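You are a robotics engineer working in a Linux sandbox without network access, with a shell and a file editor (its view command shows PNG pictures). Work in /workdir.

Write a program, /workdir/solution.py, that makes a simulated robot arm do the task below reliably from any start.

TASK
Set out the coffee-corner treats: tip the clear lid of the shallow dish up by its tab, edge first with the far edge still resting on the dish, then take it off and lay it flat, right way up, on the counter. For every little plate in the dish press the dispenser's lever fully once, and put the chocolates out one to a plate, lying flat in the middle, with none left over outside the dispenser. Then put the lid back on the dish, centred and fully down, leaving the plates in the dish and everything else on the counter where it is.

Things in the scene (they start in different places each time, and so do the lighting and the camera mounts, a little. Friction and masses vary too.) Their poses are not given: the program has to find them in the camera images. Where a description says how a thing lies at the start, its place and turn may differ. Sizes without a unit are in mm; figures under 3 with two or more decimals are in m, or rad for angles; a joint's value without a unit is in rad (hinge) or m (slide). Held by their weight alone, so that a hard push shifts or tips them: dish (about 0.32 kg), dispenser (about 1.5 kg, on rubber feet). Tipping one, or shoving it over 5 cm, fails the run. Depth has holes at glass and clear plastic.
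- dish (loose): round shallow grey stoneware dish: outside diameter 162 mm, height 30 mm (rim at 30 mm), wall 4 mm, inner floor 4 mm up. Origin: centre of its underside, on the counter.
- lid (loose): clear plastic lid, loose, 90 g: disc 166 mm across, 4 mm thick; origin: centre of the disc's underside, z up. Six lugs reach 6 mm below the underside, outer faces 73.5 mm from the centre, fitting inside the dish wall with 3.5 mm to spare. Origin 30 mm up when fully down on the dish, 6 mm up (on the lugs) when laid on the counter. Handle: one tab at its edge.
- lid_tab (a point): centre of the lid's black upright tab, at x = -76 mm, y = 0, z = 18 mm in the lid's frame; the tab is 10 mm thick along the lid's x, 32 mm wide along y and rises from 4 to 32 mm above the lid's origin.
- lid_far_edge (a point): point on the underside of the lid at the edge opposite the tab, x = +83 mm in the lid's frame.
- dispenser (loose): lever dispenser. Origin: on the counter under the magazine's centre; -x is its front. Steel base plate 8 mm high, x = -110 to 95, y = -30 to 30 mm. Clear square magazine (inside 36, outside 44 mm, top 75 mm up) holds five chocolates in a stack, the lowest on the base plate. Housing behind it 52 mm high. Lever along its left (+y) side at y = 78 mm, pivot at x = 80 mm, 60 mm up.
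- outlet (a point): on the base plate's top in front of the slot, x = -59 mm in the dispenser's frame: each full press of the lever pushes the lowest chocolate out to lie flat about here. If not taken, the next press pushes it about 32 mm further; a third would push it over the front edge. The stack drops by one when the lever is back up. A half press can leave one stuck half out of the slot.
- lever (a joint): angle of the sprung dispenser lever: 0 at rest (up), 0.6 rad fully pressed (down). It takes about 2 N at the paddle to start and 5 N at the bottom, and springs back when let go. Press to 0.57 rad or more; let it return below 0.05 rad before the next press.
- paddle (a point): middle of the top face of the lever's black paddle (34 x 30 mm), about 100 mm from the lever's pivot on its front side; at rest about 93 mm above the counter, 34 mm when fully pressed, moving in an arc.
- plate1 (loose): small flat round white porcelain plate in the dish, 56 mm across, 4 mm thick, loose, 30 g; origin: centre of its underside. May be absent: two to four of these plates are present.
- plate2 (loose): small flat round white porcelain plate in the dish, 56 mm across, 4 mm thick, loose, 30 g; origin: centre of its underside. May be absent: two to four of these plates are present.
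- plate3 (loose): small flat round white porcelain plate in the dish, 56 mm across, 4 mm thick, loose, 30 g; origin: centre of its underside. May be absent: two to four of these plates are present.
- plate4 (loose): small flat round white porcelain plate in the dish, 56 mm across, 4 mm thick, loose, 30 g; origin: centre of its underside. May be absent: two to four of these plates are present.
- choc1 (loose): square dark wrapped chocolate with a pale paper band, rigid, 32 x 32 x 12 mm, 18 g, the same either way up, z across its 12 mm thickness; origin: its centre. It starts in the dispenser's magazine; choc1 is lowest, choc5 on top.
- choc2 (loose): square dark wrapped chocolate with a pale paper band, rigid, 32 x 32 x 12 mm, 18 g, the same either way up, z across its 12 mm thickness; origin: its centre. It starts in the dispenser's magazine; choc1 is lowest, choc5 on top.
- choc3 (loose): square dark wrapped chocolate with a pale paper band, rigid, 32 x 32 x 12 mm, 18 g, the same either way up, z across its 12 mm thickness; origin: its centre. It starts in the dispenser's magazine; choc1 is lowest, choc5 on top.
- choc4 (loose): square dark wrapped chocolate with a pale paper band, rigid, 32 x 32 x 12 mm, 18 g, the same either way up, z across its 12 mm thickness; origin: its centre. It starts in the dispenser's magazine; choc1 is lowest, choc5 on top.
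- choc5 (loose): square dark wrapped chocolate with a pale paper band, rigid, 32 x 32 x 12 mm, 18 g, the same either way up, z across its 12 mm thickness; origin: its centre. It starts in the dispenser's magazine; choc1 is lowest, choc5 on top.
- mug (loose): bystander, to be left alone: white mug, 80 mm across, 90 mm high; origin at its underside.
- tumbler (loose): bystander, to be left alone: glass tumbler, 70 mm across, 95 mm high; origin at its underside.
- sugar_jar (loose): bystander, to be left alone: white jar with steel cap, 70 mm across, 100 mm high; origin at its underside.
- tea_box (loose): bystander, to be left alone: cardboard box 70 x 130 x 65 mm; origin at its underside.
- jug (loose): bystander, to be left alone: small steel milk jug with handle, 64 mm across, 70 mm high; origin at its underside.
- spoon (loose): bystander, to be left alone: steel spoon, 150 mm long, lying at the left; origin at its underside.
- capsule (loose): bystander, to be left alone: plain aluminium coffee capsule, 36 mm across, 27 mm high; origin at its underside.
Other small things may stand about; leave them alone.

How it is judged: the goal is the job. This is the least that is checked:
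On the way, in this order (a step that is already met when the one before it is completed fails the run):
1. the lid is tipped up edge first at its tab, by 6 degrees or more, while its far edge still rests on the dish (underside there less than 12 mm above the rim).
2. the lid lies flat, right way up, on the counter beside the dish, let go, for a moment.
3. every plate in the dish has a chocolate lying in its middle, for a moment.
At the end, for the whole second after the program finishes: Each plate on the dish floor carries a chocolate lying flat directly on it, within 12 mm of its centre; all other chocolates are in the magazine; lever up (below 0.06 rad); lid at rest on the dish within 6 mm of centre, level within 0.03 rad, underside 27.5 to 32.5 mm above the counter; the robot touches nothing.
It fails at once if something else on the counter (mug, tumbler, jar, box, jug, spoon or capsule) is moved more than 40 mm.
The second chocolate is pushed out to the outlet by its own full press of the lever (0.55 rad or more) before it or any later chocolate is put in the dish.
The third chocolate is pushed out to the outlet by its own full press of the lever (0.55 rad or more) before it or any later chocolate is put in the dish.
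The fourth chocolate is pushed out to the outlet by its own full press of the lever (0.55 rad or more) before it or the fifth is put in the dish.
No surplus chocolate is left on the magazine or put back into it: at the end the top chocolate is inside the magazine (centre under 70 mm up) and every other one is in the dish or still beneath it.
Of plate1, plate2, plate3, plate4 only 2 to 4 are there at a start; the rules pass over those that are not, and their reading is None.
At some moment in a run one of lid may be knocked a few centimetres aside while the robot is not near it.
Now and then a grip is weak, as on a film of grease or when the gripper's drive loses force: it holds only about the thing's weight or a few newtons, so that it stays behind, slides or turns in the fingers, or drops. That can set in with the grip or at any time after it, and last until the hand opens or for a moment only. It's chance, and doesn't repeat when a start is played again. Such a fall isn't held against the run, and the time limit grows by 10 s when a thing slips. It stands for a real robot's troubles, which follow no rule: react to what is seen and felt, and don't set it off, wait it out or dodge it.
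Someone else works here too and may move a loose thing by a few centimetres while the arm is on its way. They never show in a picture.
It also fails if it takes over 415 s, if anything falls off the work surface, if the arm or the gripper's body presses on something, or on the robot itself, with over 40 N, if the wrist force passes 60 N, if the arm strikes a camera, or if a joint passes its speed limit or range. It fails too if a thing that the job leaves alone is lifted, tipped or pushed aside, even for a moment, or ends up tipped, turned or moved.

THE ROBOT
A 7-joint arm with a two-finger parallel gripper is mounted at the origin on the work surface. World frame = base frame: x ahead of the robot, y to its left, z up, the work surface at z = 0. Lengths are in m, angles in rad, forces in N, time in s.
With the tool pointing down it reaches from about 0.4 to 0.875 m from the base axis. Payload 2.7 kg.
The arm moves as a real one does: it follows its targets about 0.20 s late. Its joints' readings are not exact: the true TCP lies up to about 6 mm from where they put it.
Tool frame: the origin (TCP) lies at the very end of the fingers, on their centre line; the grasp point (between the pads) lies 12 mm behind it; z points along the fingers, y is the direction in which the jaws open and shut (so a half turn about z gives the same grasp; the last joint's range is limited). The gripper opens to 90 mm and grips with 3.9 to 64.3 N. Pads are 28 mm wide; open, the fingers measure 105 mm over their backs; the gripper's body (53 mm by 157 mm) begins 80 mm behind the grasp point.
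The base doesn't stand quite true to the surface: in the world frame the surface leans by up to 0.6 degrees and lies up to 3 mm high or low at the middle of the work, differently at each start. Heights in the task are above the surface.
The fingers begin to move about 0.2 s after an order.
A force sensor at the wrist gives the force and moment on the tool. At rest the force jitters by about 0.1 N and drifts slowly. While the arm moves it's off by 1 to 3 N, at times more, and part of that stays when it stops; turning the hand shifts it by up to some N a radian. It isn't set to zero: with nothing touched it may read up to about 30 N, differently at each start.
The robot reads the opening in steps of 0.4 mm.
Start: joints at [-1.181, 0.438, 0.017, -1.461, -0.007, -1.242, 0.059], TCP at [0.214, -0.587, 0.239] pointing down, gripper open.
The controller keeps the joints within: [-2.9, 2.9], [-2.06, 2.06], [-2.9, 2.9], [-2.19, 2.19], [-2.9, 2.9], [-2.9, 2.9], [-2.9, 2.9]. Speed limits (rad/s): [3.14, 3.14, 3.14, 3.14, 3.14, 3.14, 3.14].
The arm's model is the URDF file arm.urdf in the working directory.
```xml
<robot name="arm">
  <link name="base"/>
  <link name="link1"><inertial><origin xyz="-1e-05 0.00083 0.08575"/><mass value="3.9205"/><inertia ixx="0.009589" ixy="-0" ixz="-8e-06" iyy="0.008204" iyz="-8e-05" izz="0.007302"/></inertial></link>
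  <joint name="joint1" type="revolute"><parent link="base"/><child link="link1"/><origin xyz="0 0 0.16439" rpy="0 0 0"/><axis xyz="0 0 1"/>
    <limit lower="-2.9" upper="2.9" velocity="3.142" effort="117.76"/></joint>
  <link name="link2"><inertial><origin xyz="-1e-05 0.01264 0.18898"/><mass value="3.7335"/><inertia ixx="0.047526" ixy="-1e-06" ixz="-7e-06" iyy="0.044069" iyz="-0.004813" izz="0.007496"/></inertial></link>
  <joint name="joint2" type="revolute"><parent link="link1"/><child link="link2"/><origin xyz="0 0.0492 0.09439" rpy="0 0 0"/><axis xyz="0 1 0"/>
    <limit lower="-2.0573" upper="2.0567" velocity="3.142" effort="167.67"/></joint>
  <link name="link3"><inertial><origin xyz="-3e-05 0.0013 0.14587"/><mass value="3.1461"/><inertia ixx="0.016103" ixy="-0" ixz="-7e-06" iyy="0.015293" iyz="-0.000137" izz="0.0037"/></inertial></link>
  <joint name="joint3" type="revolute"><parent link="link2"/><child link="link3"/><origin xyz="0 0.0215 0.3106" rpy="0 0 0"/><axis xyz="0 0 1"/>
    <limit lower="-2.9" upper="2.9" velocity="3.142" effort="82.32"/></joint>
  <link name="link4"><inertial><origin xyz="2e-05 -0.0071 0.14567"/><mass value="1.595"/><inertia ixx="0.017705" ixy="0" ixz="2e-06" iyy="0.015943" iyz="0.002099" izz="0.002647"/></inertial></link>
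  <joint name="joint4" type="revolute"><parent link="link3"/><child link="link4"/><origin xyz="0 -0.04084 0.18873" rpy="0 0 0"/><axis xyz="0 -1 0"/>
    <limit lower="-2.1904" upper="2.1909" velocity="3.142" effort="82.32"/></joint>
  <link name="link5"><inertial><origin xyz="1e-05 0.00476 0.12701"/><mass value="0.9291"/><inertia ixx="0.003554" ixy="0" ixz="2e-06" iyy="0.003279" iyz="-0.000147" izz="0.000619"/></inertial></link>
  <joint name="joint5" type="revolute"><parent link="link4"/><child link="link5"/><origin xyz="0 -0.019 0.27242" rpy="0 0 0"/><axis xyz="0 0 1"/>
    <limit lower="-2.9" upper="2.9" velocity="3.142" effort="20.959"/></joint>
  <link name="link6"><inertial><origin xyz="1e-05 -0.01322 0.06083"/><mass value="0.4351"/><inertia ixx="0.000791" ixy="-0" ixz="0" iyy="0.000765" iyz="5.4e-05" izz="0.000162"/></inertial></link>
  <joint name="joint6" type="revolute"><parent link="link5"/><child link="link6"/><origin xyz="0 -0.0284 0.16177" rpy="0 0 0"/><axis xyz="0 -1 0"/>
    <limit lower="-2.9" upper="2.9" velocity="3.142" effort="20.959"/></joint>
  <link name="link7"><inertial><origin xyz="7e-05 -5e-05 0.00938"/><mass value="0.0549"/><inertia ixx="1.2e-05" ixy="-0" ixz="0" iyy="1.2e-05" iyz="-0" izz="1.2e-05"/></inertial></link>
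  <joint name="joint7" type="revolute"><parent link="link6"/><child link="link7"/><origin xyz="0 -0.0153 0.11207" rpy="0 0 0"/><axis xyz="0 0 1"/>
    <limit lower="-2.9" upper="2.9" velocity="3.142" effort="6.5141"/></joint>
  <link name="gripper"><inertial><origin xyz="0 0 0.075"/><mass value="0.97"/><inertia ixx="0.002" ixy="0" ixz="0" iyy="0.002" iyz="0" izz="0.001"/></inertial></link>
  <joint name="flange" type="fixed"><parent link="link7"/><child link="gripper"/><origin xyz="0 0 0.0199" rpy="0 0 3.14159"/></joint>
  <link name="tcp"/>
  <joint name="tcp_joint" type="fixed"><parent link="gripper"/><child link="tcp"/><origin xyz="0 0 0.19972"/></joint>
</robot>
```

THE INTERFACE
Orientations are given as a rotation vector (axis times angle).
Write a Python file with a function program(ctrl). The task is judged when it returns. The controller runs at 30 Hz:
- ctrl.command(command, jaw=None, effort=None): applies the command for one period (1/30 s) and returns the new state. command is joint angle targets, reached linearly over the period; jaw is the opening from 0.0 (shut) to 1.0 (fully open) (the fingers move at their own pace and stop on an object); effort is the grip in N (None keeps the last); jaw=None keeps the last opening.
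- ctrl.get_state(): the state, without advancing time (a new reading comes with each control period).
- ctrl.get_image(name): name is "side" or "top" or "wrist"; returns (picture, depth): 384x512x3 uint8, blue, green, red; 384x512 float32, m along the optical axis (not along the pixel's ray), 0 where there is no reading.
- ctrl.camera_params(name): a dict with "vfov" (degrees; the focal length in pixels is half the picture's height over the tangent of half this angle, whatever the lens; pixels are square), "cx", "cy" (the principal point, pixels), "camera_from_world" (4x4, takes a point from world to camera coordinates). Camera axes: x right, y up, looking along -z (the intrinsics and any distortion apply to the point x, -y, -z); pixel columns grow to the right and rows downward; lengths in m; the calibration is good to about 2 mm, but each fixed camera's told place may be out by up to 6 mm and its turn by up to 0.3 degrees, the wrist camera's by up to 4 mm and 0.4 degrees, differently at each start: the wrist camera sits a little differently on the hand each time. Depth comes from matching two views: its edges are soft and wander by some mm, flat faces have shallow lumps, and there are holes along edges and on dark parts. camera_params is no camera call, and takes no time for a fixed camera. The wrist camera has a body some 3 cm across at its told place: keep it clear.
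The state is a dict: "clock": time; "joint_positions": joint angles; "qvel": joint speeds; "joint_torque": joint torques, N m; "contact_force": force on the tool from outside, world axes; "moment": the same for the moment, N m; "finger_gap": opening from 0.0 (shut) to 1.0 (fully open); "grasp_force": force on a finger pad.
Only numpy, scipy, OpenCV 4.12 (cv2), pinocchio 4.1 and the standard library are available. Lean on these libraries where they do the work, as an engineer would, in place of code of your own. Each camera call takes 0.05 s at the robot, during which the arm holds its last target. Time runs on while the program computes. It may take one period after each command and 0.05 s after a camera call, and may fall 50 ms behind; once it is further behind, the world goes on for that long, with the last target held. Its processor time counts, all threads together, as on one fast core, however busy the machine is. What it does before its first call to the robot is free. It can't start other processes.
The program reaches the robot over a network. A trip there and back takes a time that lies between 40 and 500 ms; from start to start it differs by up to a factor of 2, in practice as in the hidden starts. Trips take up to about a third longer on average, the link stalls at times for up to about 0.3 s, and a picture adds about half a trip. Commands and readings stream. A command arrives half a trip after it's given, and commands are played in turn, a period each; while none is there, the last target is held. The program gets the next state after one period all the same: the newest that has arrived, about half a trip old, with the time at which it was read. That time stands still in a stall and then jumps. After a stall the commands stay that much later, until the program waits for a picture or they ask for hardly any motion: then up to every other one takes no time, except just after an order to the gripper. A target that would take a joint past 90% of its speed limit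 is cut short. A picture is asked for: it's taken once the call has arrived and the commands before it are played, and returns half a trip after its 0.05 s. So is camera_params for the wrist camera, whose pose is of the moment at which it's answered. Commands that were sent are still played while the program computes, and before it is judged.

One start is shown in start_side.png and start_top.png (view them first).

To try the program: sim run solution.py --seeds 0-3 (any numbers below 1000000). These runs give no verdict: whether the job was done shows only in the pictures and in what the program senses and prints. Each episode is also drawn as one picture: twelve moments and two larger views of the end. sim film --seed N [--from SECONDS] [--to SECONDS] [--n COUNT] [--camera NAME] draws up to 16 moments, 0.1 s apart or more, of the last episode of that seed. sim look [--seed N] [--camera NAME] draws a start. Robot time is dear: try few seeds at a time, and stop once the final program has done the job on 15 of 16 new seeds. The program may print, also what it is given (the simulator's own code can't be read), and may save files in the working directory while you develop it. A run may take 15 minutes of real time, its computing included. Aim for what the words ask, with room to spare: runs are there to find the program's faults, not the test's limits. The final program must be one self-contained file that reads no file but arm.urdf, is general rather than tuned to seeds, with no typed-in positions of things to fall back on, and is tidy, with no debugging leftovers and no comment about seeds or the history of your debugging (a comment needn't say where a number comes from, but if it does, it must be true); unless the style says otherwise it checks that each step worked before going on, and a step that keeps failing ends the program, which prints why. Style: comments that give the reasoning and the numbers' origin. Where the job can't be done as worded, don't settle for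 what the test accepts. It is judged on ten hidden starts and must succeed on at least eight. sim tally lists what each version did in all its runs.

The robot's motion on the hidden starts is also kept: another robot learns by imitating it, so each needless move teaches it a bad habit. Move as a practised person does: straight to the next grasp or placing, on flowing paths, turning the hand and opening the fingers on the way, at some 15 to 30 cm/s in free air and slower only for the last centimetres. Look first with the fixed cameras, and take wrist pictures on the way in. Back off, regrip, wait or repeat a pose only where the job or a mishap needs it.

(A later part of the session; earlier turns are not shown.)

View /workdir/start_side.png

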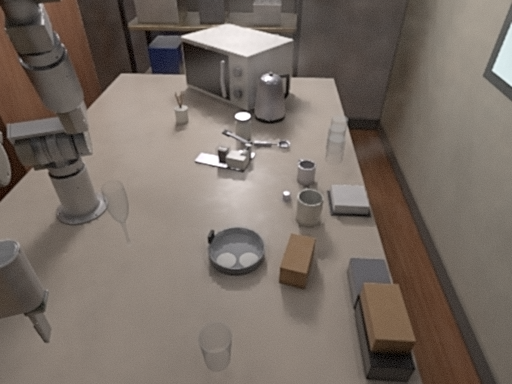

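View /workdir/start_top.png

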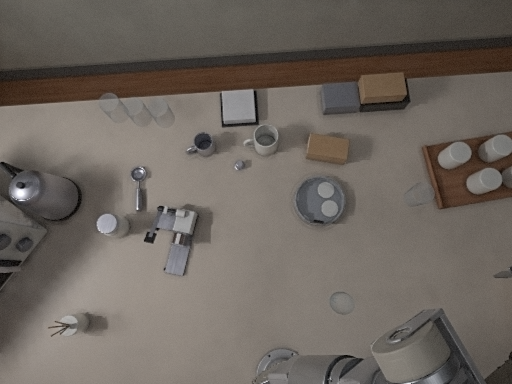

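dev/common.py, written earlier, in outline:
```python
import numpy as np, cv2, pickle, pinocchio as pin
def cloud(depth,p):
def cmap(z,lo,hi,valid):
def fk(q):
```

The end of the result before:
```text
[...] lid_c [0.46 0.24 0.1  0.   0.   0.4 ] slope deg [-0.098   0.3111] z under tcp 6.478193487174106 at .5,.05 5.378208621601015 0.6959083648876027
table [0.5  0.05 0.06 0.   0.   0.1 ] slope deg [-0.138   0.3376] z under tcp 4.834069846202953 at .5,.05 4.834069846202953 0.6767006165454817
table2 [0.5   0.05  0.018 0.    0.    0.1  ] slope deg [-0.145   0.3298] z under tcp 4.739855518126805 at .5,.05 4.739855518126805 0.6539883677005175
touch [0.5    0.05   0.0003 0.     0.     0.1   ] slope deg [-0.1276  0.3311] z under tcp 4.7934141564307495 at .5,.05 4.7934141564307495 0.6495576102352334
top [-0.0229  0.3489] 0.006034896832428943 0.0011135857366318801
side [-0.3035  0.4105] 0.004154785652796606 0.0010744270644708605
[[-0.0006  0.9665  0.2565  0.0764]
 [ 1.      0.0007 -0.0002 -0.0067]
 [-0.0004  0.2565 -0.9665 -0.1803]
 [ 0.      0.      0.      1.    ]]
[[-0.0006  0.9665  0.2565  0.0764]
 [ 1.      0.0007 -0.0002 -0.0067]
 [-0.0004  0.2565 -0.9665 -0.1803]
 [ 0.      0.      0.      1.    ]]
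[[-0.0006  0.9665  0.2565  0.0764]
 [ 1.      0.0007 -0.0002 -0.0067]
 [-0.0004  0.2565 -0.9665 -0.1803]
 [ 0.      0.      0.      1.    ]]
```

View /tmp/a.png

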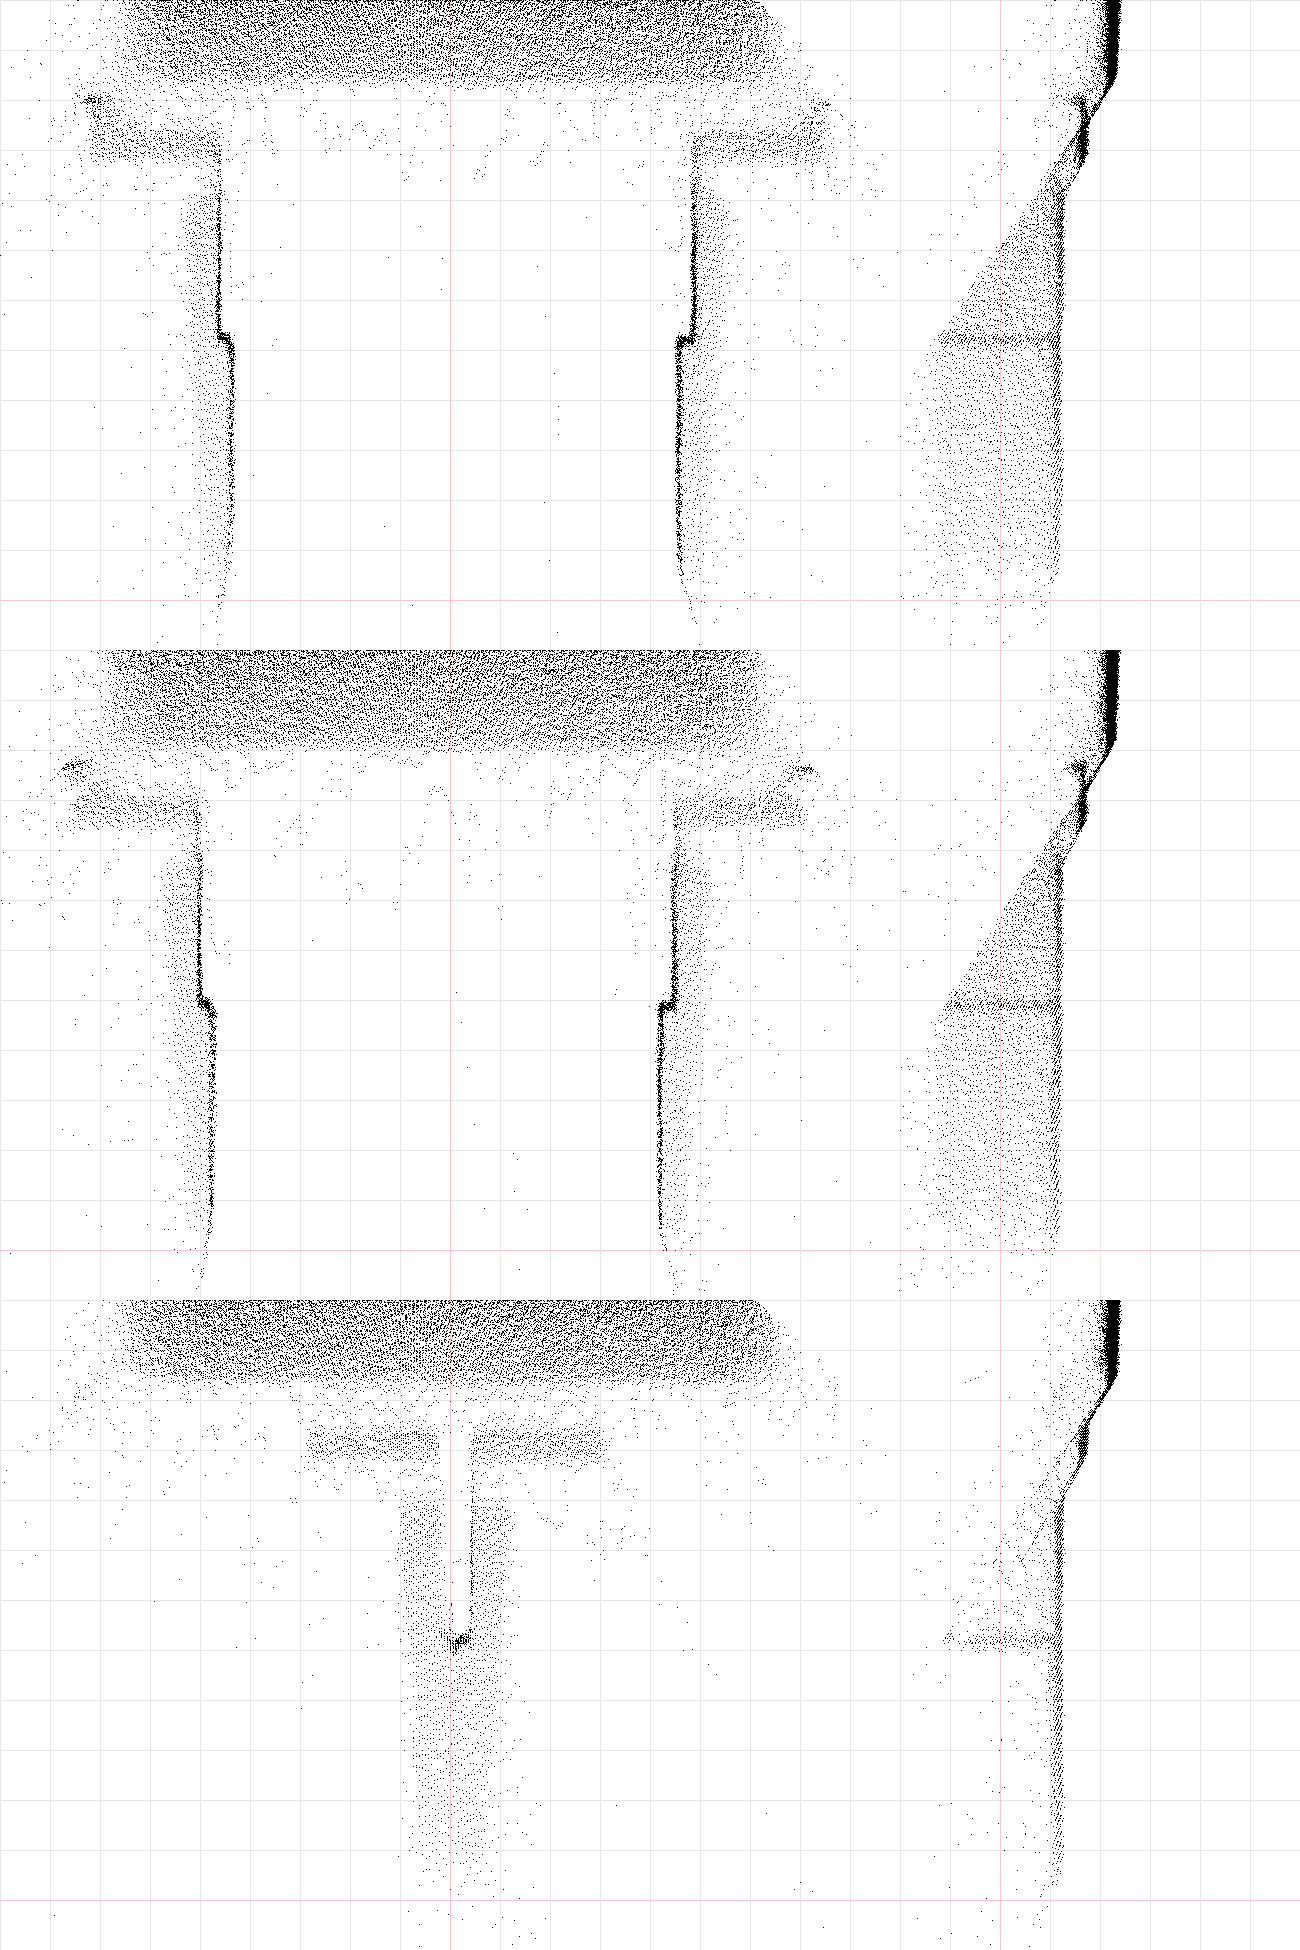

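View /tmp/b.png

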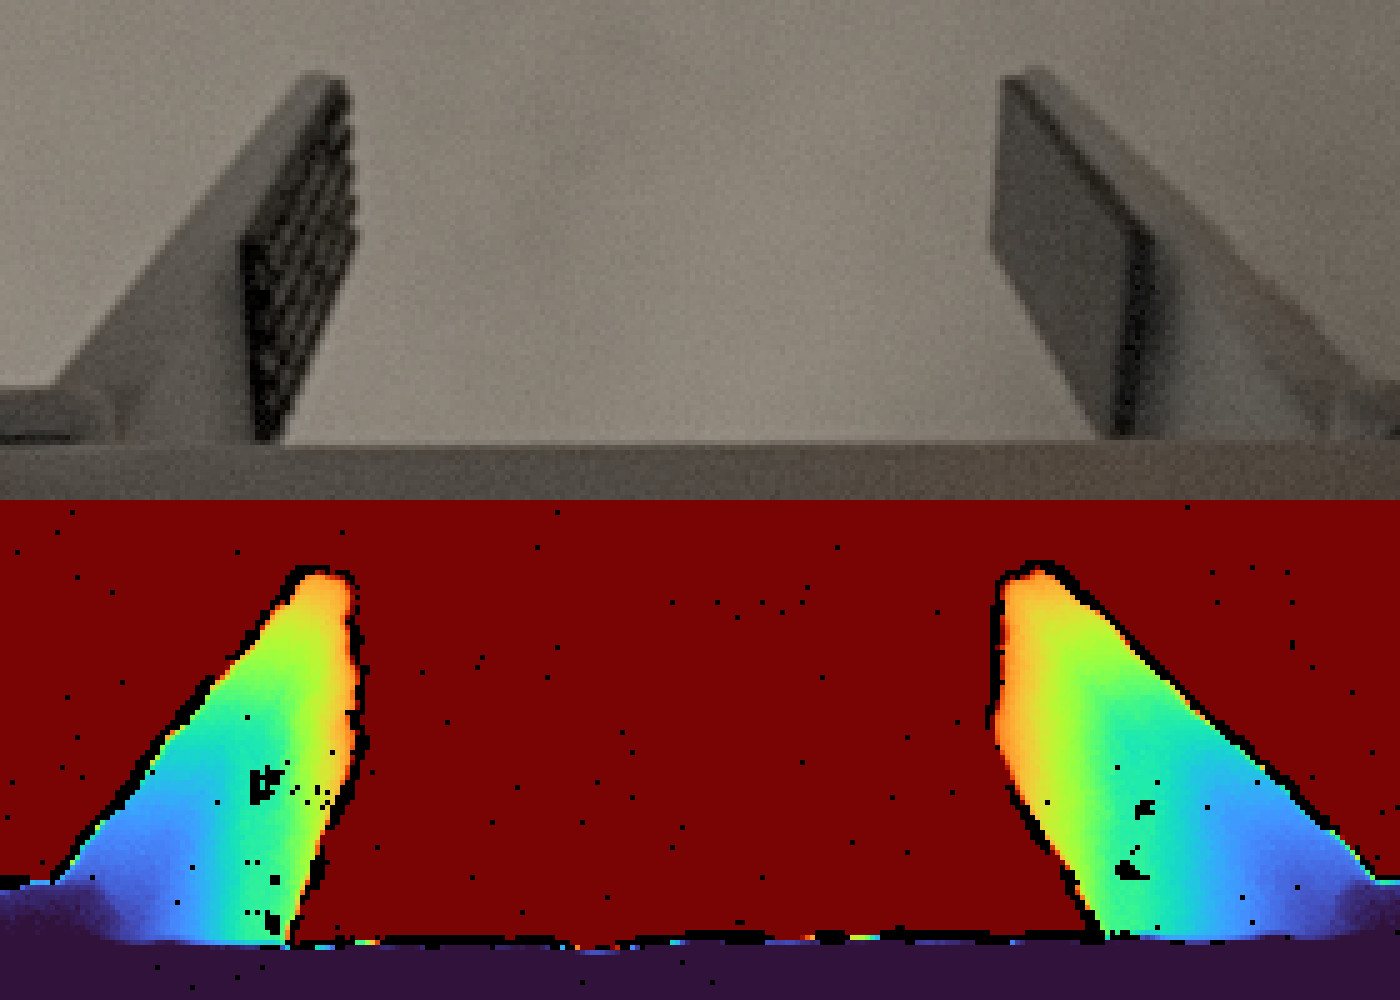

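```bash
cd /workdir; cat > /tmp/f.py <<'E'
import sys; sys.path.insert(0,'dev')
from common import *
from scipy.optimize import least_squares
d=pickle.load(open('data/explore0.pkl','rb'))
e=pickle.load(open('data/start11.pkl','rb'))
def plane(P,m):
    Q=P[m];w=np.abs(Q[:,2]-np.median(Q[:,2]))<0.006
    for t in (0.003,0.002,0.002):
        A=np.c_[Q[:,:2],np.ones(len(Q))];c=np.linalg.lstsq(A[w],Q[w,2],rcond=None)[0];r=Q[:,2]-A@c;w=np.abs(r)<t
    return c
def tool(dep,cp,q):
    cp=dict(cp);cp['camera_from_world']=cp['camera_from_world']@fk(q);return cloud(dep,cp)
for (im,dep),cp,q,g in [(*d['start']['wrist'],d['start']['state']['joint_positions'],45),(*e['wrist'],e['state']['joint_positions'],45)]+[(d['pics'][k]['im'],d['pics'][k]['cp'],d['pics'][k]['s2']['joint_positions'],g) for k,g in ((1,45),(2,45),(4,22.5),(5,22.5),(6,22.5))]:
    P=tool(dep,cp,q)[dep>0]*1e3;x,y,z=P.T
    o=[]
    for s in (-1,1):
        yy=np.median(y[(np.abs(y*s-g)<6)&(np.abs(x)<6)&(z>-42)&(z<-10)])
        xx=np.median(x[((y-yy)*s>1.5)&((y-yy)*s<6)&(np.abs(x-12)<7)&(z>-45)&(z<-10)])
        m=((y-yy)*s>0.9)&((y-yy)*s<2.1)&(np.abs(x-xx+12)<9)&(np.abs(z+50)<8)
        o+=[yy,xx,np.median(z[m]),m.sum()]
    print(np.array(o))
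for k in (4,5,6):
    p=d['pics'][k];im,dep=p['im'];P=cloud(dep,p['cp']);c=plane(P,(dep>0)&(np.abs(P[...,2])<0.012))
    H=P[...,2]-P[...,:2]@c[:2]-c[2]
    hole=cv2.morphologyEx((dep==0).astype(np.uint8),cv2.MORPH_OPEN,np.ones((5,5)));n,l,st,_=cv2.connectedComponentsWithStats(hole);hole=(l==1+np.argmax(st[1:,4])).astype(np.uint8)
    tab=(dep>0)&(H<0.01)
    b=(hole>0)&(cv2.dilate(tab.astype(np.uint8),np.array([[0,1,0],[1,1,1],[0,1,0]],np.uint8))>0)
    R=cloud(np.ones_like(dep),p['cp']);o=np.linalg.inv(p['cp']['camera_from_world'])[:3,3];D=R[b]-o
    t=(0.032+o[:2]@c[:2]+c[2]-o[2])/(D[:,2]-D[:,:2]@c[:2]);Q=o+D*t[:,None]
    r=least_squares(lambda a:np.linalg.norm(Q[:,:2]-a[:2],axis=1)-a[2],[.5,.3,.08],loss='soft_l1',f_scale=0.001);print(p['name'],r.x*1e3,np.median(np.abs(r.fun))*1e3)
    m=(dep>0)&(H>0.055)&(H<0.07)&(np.linalg.norm(P[...,:2]-r.x[:2],axis=-1)<0.1);print(' tab',P[m][:,:2].mean(0)*1e3,np.linalg.norm(P[m][:,:2].mean(0)-r.x[:2]),np.median(H[m]),m.sum())
out=[]
for k in (1,2,3):
    p=d['pics'][k];im,dep=p['im'];P=cloud(dep,p['cp']);c=plane(P,(dep>0)&(np.abs(P[...,2])<0.012));H=P[...,2]-P[...,:2]@c[:2]-c[2]
    m=(dep>0)&(np.abs(H-0.068)<0.002)&(np.linalg.norm(P[...,:2]-[0.565,-0.26],axis=-1)<0.04);o=P[m][:,:2].mean(0)
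    m=(dep>0)&(np.abs(H-0.008)<0.003)&(np.linalg.norm(P[...,:2]-[0.49,-0.27],axis=-1)<0.06);print(o,cv2.minAreaRect((P[m][:,:2]*1e3).astype(np.float32)))
    if k==1: yaw=np.radians(cv2.minAreaRect((P[m][:,:2]*1e3).astype(np.float32))[2]);yaw=(yaw+np.pi/4)%(np.pi/2)-np.pi/4;print(yaw)
    m=(dep>0)&(H<0.105);Q=(P[m][:,:2]-o)@np.array([[np.cos(yaw),-np.sin(yaw)],[np.sin(yaw),np.cos(yaw)]])*1e3;h=H[m];i=np.argsort(h)
    I=np.zeros((1000,640,3),np.uint8);col=cmap(h[i][:,None],0,0.1,np.ones((len(h),1),bool))[:,0]
    for q,cc in zip(Q[i],col):
        cv2.circle(I,(int(440-q[1]*4),int(480-q[0]*4)),2,cc.tolist(),-1)
    for g in range(-120,130,10):
        cv2.line(I,(440+g*4,0),(440+g*4,1000),(255,255,255) if g%50==0 else (90,90,90));cv2.line(I,(0,480+g*4),(640,480+g*4),(255,255,255) if g%50==0 else (90,90,90))
    out.append(I)
    if k==2:
        for x0 in range(-35,95,5):
            w=(np.abs(Q[:,0]-x0)<2)&(np.abs(Q[:,1]-78)<3);print(x0,np.median(h[w])*1e3)
cv2.imwrite('/tmp/a.png',np.hstack(out))
E
python3 /tmp/f.py
```

View /tmp/a.png

```text
[-43.7081  11.4685 -52.3847  68.      45.6677  11.6257 -51.9275  62.    ]
[-47.6929  11.4461 -49.6551 100.      42.0132  11.3887 -48.6506  70.    ]
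[-43.5887  11.2475 -52.6171  76.      45.5492  11.6644 -51.8336  62.    ]
[-43.7425  11.537  -52.4959  83.      45.5852  11.8285 -51.7806  58.    ]
[-21.1986  11.6735 -52.1496  75.      23.1385  11.5766 -51.9327  63.    ]
[-21.2555  11.6088 -52.3561  60.      23.0687  11.4068 -52.0545  76.    ]
[-21.1172  11.6591 -52.0035  78.      22.9327  11.4055 -51.9842  78.    ]
lid_a [443.7232 273.0681  82.2919] 0.22684896799850252
 tab [374.1228 245.7103] 0.0747842141790585 0.06119863991768521 334
lid_b [443.8391 272.7637  82.4284] 0.21309997736548847
 tab [374.5732 245.3822] 0.07448157154410327 0.06142727358981426 495
lid_c [440.643  272.6727  82.4348] 0.21667937352347344
 tab [412.7987 223.2043] 0.056766364406997484 0.060661310487627 17
[ 0.5416 -0.2757] ((491.28326416015625, -282.84161376953125), (118.20309448242188, 61.35890197753906), 7.419464111328125)
0.12949407747623087
[ 0.5424 -0.276 ] ((491.22528076171875, -283.4722900390625), (118.7132568359375, 62.86076736450195), 6.604447364807129)
-35 97.73239580832366
-30 97.04707177078613
-25 95.58498957952233
-20 93.82499660526538
-15 91.82367513241026
-10 90.06119551922953
-5 88.51247386176718
0 87.25006161651807
5 85.7138431919584
10 83.97366594003444
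15 82.2737050842596
20 80.69033395979253
25 79.25932133163327
30 77.52740586259559
35 76.15207476638591
40 74.49365808928668
45 72.76848612566843
50 70.84777804835397
55 69.4221736447589
60 68.31208917039558
65 66.50628781821725
70 68.53416197946336
75 70.11190618261898
80 68.85301094752197
85 55.24840627675313
90 27.623156870782555
[ 0.5429 -0.2757] ((489.78936767578125, -270.37896728515625), (118.84696197509766, 86.87161254882812), 11.237868309020996)
```

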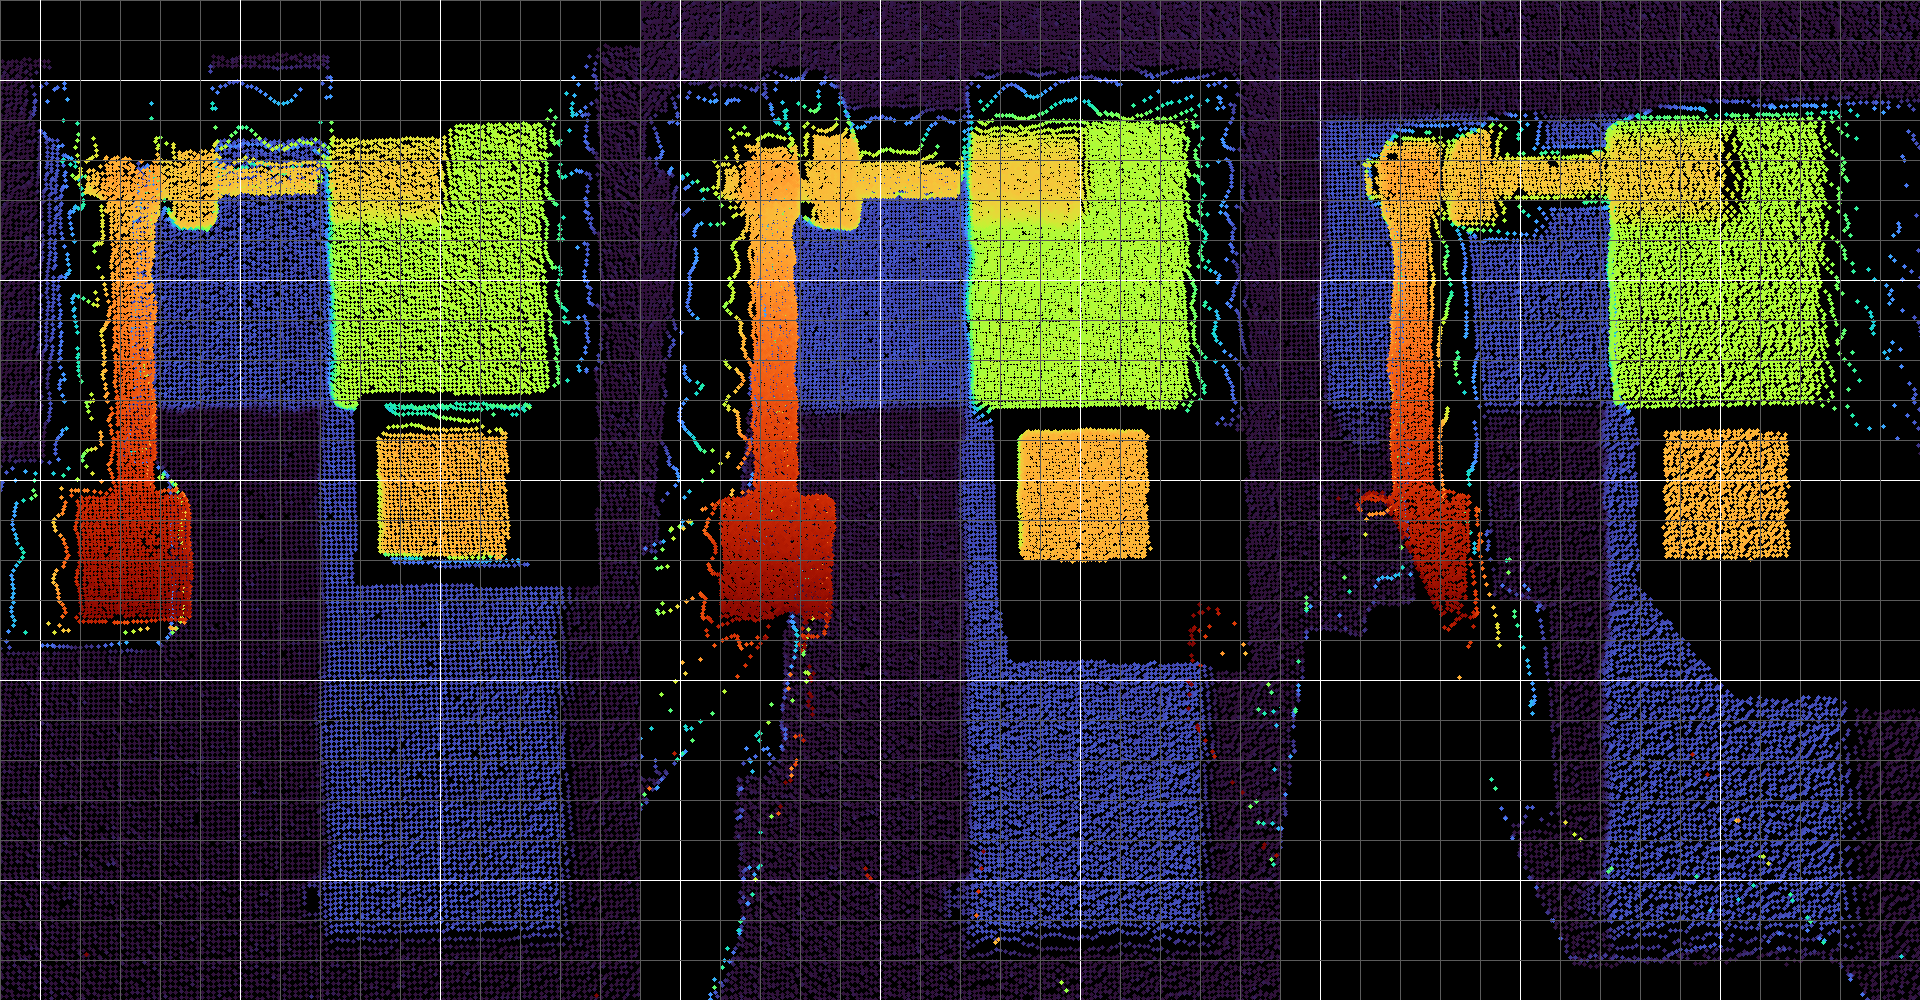

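```bash
cd /workdir; cat > /tmp/f.py <<'E'
import sys; sys.path.insert(0,'dev')
from common import *
d=pickle.load(open('data/explore0.pkl','rb'))
R=[]
for k,(u,v) in ((5,(280,160)),(6,(220,200)),(2,(270,150))):
    im=d['pics'][k]['im'][0][v-110:v+110,u-110:u+110];f=cv2.GaussianBlur(im.astype(np.float32),(0,0),0.8)
    c=(f[...,0]-f[...,2])/(f[...,0]+f[...,2]+1)
    R.append(np.vstack([cv2.resize(x,None,fx=2.8,fy=2.8,interpolation=cv2.INTER_CUBIC) for x in (im,cmap(c,-0.2,0.08,c>-9))]))
cv2.imwrite('/tmp/a.png',np.hstack(R))
im=d['pics'][2]['im'][0];print(im[165,272:312:2],im[190,190])
E
python3 /tmp/f.py; for s in 20 21 22 23 24 25 26 27 28 29 30 31; do sim look --seed $s --camera top >/dev/null; done;  python3 -c "
import cv2,numpy as np
I=[cv2.imread(f'pics/look_{i}.png')[70:340] for i in range(15,27)]
cv2.imwrite('/tmp/b.png',np.vstack([np.hstack(I[k:k+3]) for k in range(0,12,3)]))"
```

View /tmp/a.png

View /tmp/b.png

```text
[[ 44  50  62]
 [ 35  42  57]
 [ 36  44  60]
 [ 35  43  58]
 [ 31  38  51]
 [ 54  60  68]
 [149 152 156]
 [146 149 151]
 [142 145 146]
 [144 147 147]
 [142 145 146]
 [147 150 151]
 [147 151 153]
 [ 84  89  96]
 [ 26  32  44]
 [ 36  43  58]
 [ 40  49  64]
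 [ 40  47  62]
 [ 40  46  57]
 [ 90  95 102]] [36 36 37]
```

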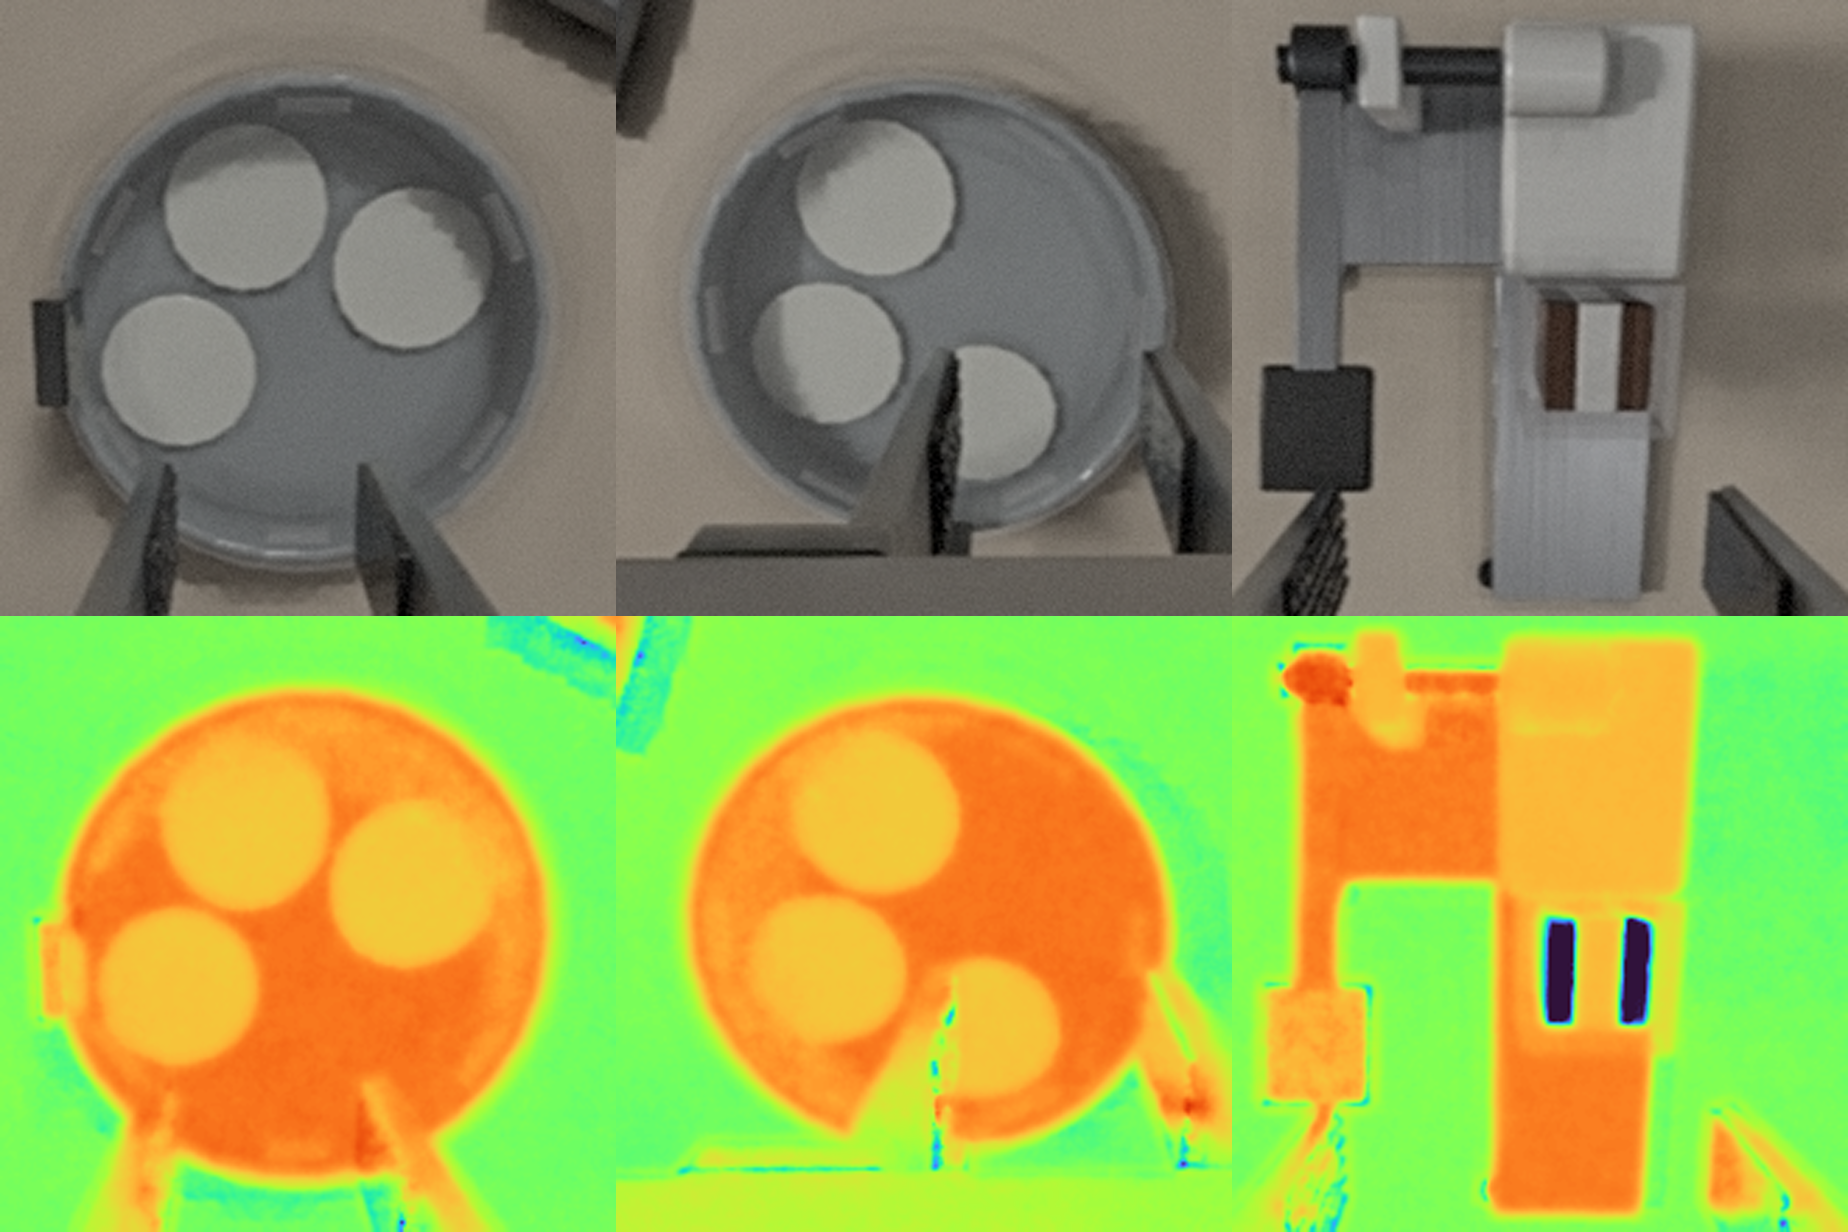

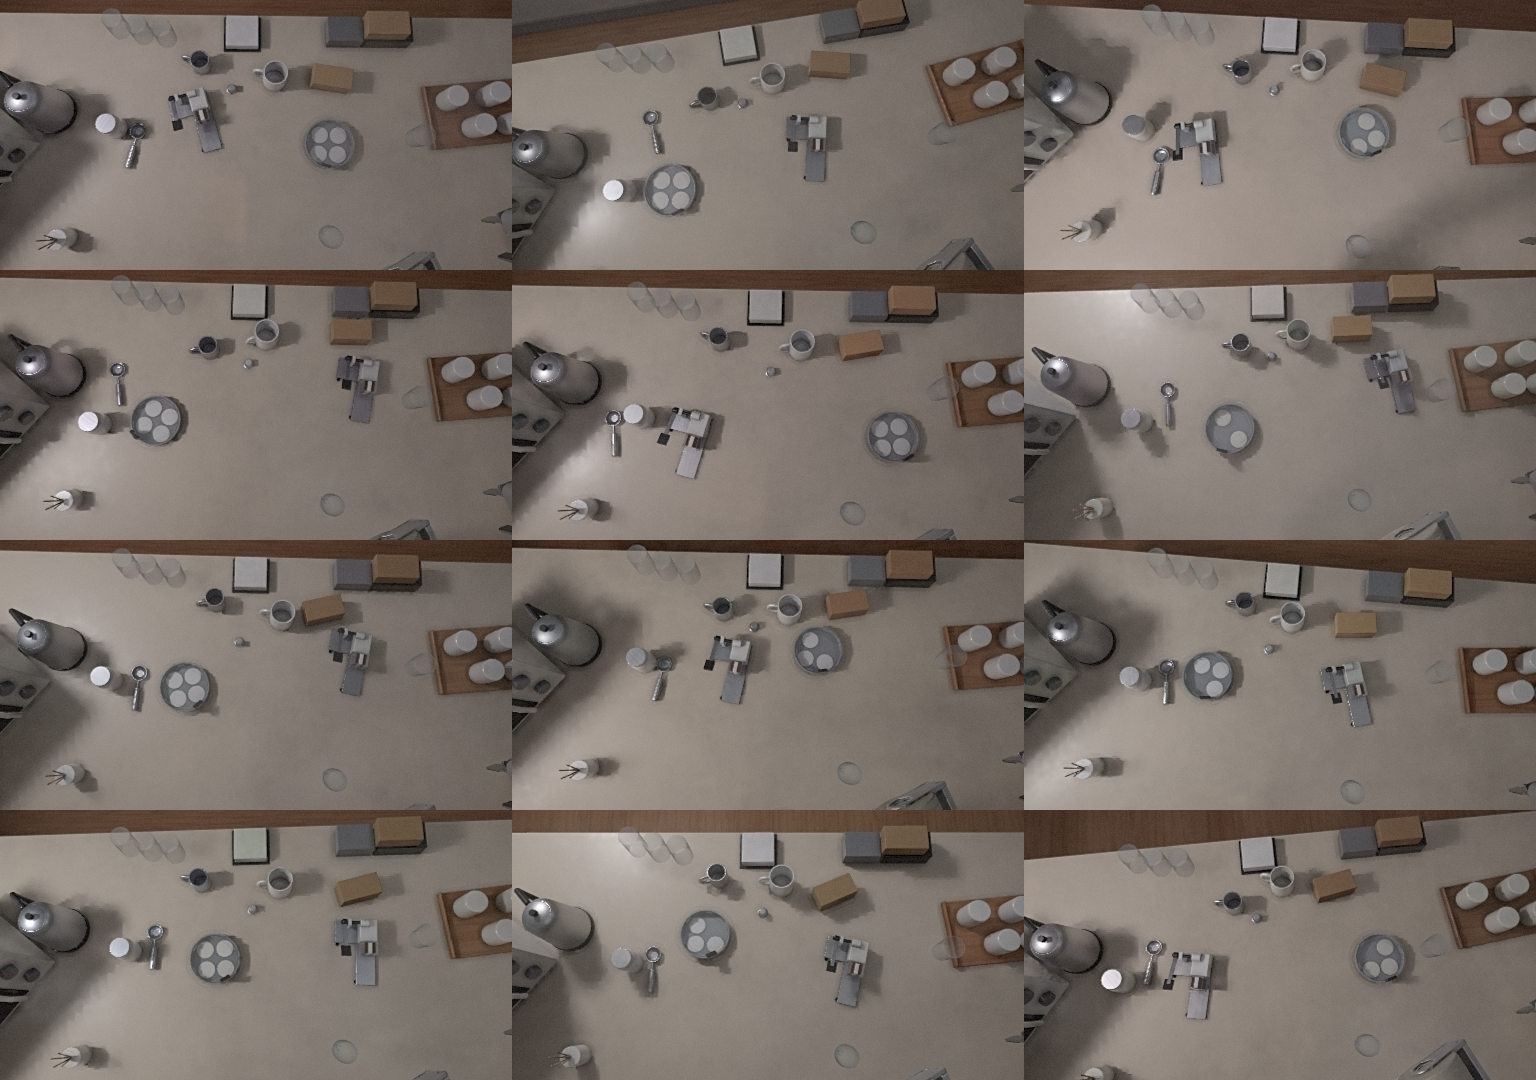

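```bash
cd /workdir; cat > solution.py <<'E'
"""Set out the coffee-corner treats: uncover the dish, serve one chocolate per plate, cover it.

The top camera gives the layout. Every grasp, press and placing is then aimed from one wrist
picture taken a few centimetres short of it, which cancels the arm's own position error and
catches things that were moved meanwhile. The arm is stiff (10 N/mm, measured on the counter) and
news of a contact comes about half a second late, so contacts are planned from geometry; force
and finger gap only confirm them.

Units are m, rad, s, N. A pose is (x, y, z, tilt about x, tilt about y, yaw), a frame its 4x4
matrix. The hand's frame is the TCP's turned upright: x towards the wrist camera, y along the
jaws' travel, z up the fingers.
"""
from collections import namedtuple

import cv2
import numpy as np
import pinocchio as pin
from scipy.optimize import least_squares

# Sizes from the task description.
JAW_SPAN, PAD_HALF, FINGER_THICK = 0.090, 0.014, 0.0075
DISH_R, DISH_INNER_R, DISH_FLOOR, DISH_RIM = 0.081, 0.077, 0.004, 0.030
LID_R, LID_THICK, LUG = 0.083, 0.004, 0.006
TAB_X, TAB_TOP, TAB_THICK = -0.076, 0.032, 0.010
PLATE_R, PLATE_TOP = 0.028, 0.008
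CHOC_SIDE, CHOC_THICK, STACK = 0.032, 0.012, 5
BASE_TOP, OUTLET_X = 0.008, -0.059
PIVOT_X, PIVOT_Z = 0.080, 0.060
PADDLE = np.array([-0.0145, 0.078, 0.093])      # at rest: 100 mm from the pivot, 33 mm above it
LEVER_SWING = 0.3           # the paddle's heights (93, 34 mm) put the 0.6 rad stroke evenly about level
PADDLE_RISE = 0.0036        # and the paddle's top this far above the lever's centre line

# The fingers as the wrist camera's depth shows them, checked by touching the counter.
FINGER_SIDE, PAD_LENGTH = 0.0138, 0.0498

# Motion.
PERIOD = 1 / 30
FAST, NEAR, SLOW = 0.28, 0.14, 0.04     # free air, final approach, last centimetre
TURN_RATE = 1.3
CRUISE = 0.118              # fingertips and load pass over the paddle (98 mm) and the jar (100 mm)
LID_CRUISE = 0.056          # lugs 20 mm over the rim: low, so that a dropped lid can't turn over
TIP_ANGLE = np.radians(12)  # twice the 6 degrees asked for
TIP_CLEAR = 0.003           # fingertips stay this far above whatever the grasped thing lies on
TAB_OPENING, CHOC_OPENING, RELEASE_OPENING = 0.040, 0.050, 0.041
LID_GRIP = 20.0             # the lid's overhang (0.07 N m) pries at the pads with about 3 N
CHOC_GRIP = 10.0            # ample for 18 g, yet it slides before a bad landing can press hard
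TRIES = 5


class Failure(Exception):
    """A step that can't be done or keeps failing; ends the program."""


class Mishap(Exception):
    """A slip, a miss or a bump: look again and retry."""


# ---------------------------------------------------------------------------------- geometry

def frame(x=0.0, y=0.0, z=0.0, tilt_x=0.0, tilt_y=0.0, yaw=0.0):
    T = np.eye(4)
    T[:3, :3] = pin.exp3(np.array([tilt_x, tilt_y, 0.0])) @ pin.exp3(np.array([0.0, 0.0, yaw]))
    T[:3, 3] = x, y, z
    return T


def pose_of(T):
    axis = np.cross([0.0, 0.0, 1.0], T[:3, 2])
    tilt = axis * np.arctan2(np.linalg.norm(axis), T[2, 2]) / max(np.linalg.norm(axis), 1e-12)
    level = pin.exp3(-tilt) @ T[:3, :3]
    return np.r_[T[:3, 3], tilt[:2], np.arctan2(level[1, 0], level[0, 0])]


def yaw_of(T):
    return pose_of(T)[5]


def apply(T, points):
    return np.asarray(points) @ T[:3, :3].T + T[:3, 3]


def inv(T):
    return np.linalg.inv(T)


def raised(T, dz):
    return frame(z=dz) @ T


def apart(a, b):
    """Horizontal distance between points."""
    return np.linalg.norm(np.asarray(a)[..., :2] - np.asarray(b)[..., :2], axis=-1)


def wrap(angle, period=2 * np.pi):
    return (angle + period / 2) % period - period / 2


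def box_distance(points, half):
    """Signed distance of 2-D points from a centred rectangle."""
    d = np.abs(points) - half
    return np.linalg.norm(np.maximum(d, 0), axis=-1) + np.minimum(d.max(axis=-1), 0)


def disc(radius, cell, size=None):
    n = int(round((size or radius) / cell))
    return (np.hypot(*np.mgrid[-n:n + 1, -n:n + 1]) * cell <= radius).astype(np.float32)


def ring(inner, outer, cell, size=None):
    """Averaging kernel over an annulus."""
    k = disc(outer, cell, size) - (disc(inner, cell, size or outer) if inner else 0)
    return k / k.sum()


def grow(mask, pixels):
    return cv2.dilate(mask.astype(np.uint8), disc(pixels, 1).astype(np.uint8)) > 0


def shrink(mask, pixels):
    return ~grow(~mask, pixels)


class Grid:
    """A square raster on the counter; rows run along x, columns along y."""

    def __init__(self, centre, half, cell):
        self.cell, self.size = cell, 2 * int(round(half / cell)) + 1
        self.corner = np.asarray(centre[:2]) - cell * (self.size // 2)
        self.xy = self.corner + cell * np.moveaxis(np.mgrid[:self.size, :self.size], 0, -1)

    def index(self, xy):
        i = np.clip(np.rint((xy[..., :2] - self.corner) / self.cell).astype(int), 0, self.size - 1)
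        return i[..., 0], i[..., 1]

    def peak(self, score):
        i = np.unravel_index(np.argmax(score), score.shape)
        return self.xy[i], score[i]


def correlate(image, kernel):
    return cv2.filter2D(image.astype(np.float32), -1, kernel, borderType=cv2.BORDER_CONSTANT)


# --------------------------------------------------------------------------------------- arm

class Arm:
    """Streams smooth Cartesian paths to the joint controller."""

    UPRIGHT = np.diag([1.0, -1.0, -1.0, 1.0])
    DRIVEN = [0, 1, 3, 4, 5, 6]         # joint 3 rests: six joints suffice and the elbow stays up
    BLEND = np.hanning(17)[1:-1] / 8    # half a second of averaging rounds corners and eases the ends

    def __init__(self, ctrl):
        self.ctrl = ctrl
        self.model = pin.buildModelFromUrdf("arm.urdf")
        self.data = self.model.createData()
        self.tcp = self.model.getFrameId("tcp")
        self.limit = self.model.upperPositionLimit - 0.02
        self.state = ctrl.get_state()
        self.q = np.array(self.state["joint_positions"])
        self.pose = pose_of(self.forward(self.q))
        self.opening, self.effort = JAW_SPAN, LID_GRIP
        self.load = None                # width of what is being carried

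    def forward(self, q):
        pin.framesForwardKinematics(self.model, self.data, np.asarray(q))
        return self.data.oMf[self.tcp].homogeneous @ self.UPRIGHT

    def inverse(self, goal):
        q = self.q.copy()
        for _ in range(10):
            T = self.forward(q)
            error = np.r_[goal[:3, 3] - T[:3, 3], pin.log3(goal[:3, :3] @ T[:3, :3].T)]
            if np.abs(error).max() < 1e-5:
                break
            J = pin.computeFrameJacobian(self.model, self.data, q, self.tcp,
                                         pin.LOCAL_WORLD_ALIGNED)[:, self.DRIVEN]
            q[self.DRIVEN] += np.linalg.solve(J.T @ J + 1e-5 * np.eye(6), J.T @ error)
            q = np.clip(q, -self.limit, self.limit)
        return q

    @property
    def target(self):
        return frame(*self.pose)

    @property
    def actual(self):
        return self.forward(self.state["joint_positions"])

    @property
    def gap(self):
        return self.state["finger_gap"] * JAW_SPAN

    @property
    def lift(self):
        """Upward force on the hand. Its offset hardly changes while the hand points down."""
        return self.state["contact_force"][2]

    def easiest(self, T):
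        """T or its half turn, which is the same grasp: whichever turns the last joint less."""
        def turn(option):
            q7 = wrap(np.arctan2(option[1, 3], option[0, 3]) - yaw_of(option))
            return abs(q7 - self.q[6]) + 0.5 * abs(q7)
        return min(T, T @ frame(yaw=np.pi), key=turn)

    def step(self, pose):
        self.pose = pose
        self.q = self.inverse(frame(*pose))
        self.state = self.ctrl.command(self.q, jaw=self.opening / JAW_SPAN, effort=self.effort)

    def hold(self, seconds):
        for _ in range(round(seconds / PERIOD)):
            self.step(self.pose)

    def settle(self, within=0.004):
        """Let the lagging arm catch up with its target."""
        self.hold(0.3)
        for _ in range(45):
            if np.linalg.norm(self.actual[:3, 3] - self.pose[:3]) < within:
                break
            self.step(self.pose)

    def leg(self, start, T, speed):
        """Poses, one per period, from start to frame T."""
        end = pose_of(T)
        bearing = np.arctan2(end[1], end[0])
        end[5] = bearing + wrap(end[5] - bearing)       # the turn that keeps joint 7 in range
        s = np.linspace(0, 1, 40)[:, None]
        line = start + s * (end - start)
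        # A long chord would pass too near the base, where the arm can't fold far enough and tall
        # things stand, so it may cut inside the arc between its ends by 6 cm at most.
        radius = apart(line, [0, 0])
        arc = np.linspace(radius[0], radius[-1], len(s))
        least = np.maximum(arc - 0.06, np.minimum(arc, 0.44))
        line[:, :2] *= np.maximum(1, least / radius)[:, None]
        d = np.diff(line, axis=0)
        t = np.r_[0, np.cumsum(np.maximum(np.linalg.norm(d[:, :3], axis=1) / speed,
                                          np.linalg.norm(d[:, 3:], axis=1) / TURN_RATE) + 1e-6)]
        ticks = np.linspace(0, t[-1], int(np.ceil(t[-1] / PERIOD)) + 1)[1:]
        return np.stack([np.interp(ticks, t, column) for column in line.T], axis=1)

    def move(self, *legs, guard=None):
        """Flow through legs of (frame, speed) or (frame, speed, opening to take up on that leg).

        Raises Mishap, after stopping, if the load is lost or the hand is pushed up by more than
        guard newtons.
        """
        samples, last = [], self.pose
        for T, speed, *opening in legs:
            poses = self.leg(last, T, speed)
            samples += [(pose, opening) for pose in poses]
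            last = poses[-1]
        window = [(self.pose, [])] * len(self.BLEND)
        samples += [samples[-1]] * (len(window) - 1)
        rest, lost = self.lift, False
        while samples:
            window = window[1:] + [samples.pop(0)]
            for opening in window[len(window) // 2][1]:
                self.opening = opening
            self.step(self.BLEND @ np.array([pose for pose, _ in window]))
            if guard and self.lift - rest > guard:
                self.back_off()
            if not lost and self.has_lost_load():
                lost, samples = True, [window[-1]] * (len(window) - 1)      # coast to a stop
        if lost:
            self.check_load()

    def back_off(self):
        """The target has run on into an obstacle: bring it back above the hand at once."""
        free = pose_of(raised(self.actual, 0.004))
        free[5] = self.pose[5]
        for pose in np.linspace(self.pose, free, 4)[1:]:
            self.step(pose)
        raise Mishap("the hand met something on its way down")

    def has_lost_load(self):
        return self.load is not None and self.gap < self.load / 2

    def check_load(self):
        if self.has_lost_load():
            self.load = None
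            raise Mishap("it slipped out of the fingers")

    def grip(self, width, effort):
        """Close on a thing of the given width and check that it is there."""
        self.opening, self.effort = 0.0, effort
        before, gaps = self.gap, []
        for _ in range(75):
            self.step(self.pose)
            gaps.append((self.state["clock"], self.gap))
            earlier = [gap for clock, gap in gaps if clock < gaps[-1][0] - 0.09]
            if earlier and earlier[-1] - self.gap < 0.0005 and self.gap < before - 0.002:
                break
        if abs(self.gap - width) > 0.004:
            self.opening = before
            self.hold(0.4)
            raise Mishap(f"the fingers closed to {1e3 * self.gap:.0f} mm, not {1e3 * width:.0f}")
        self.load = width

    def release(self, opening):
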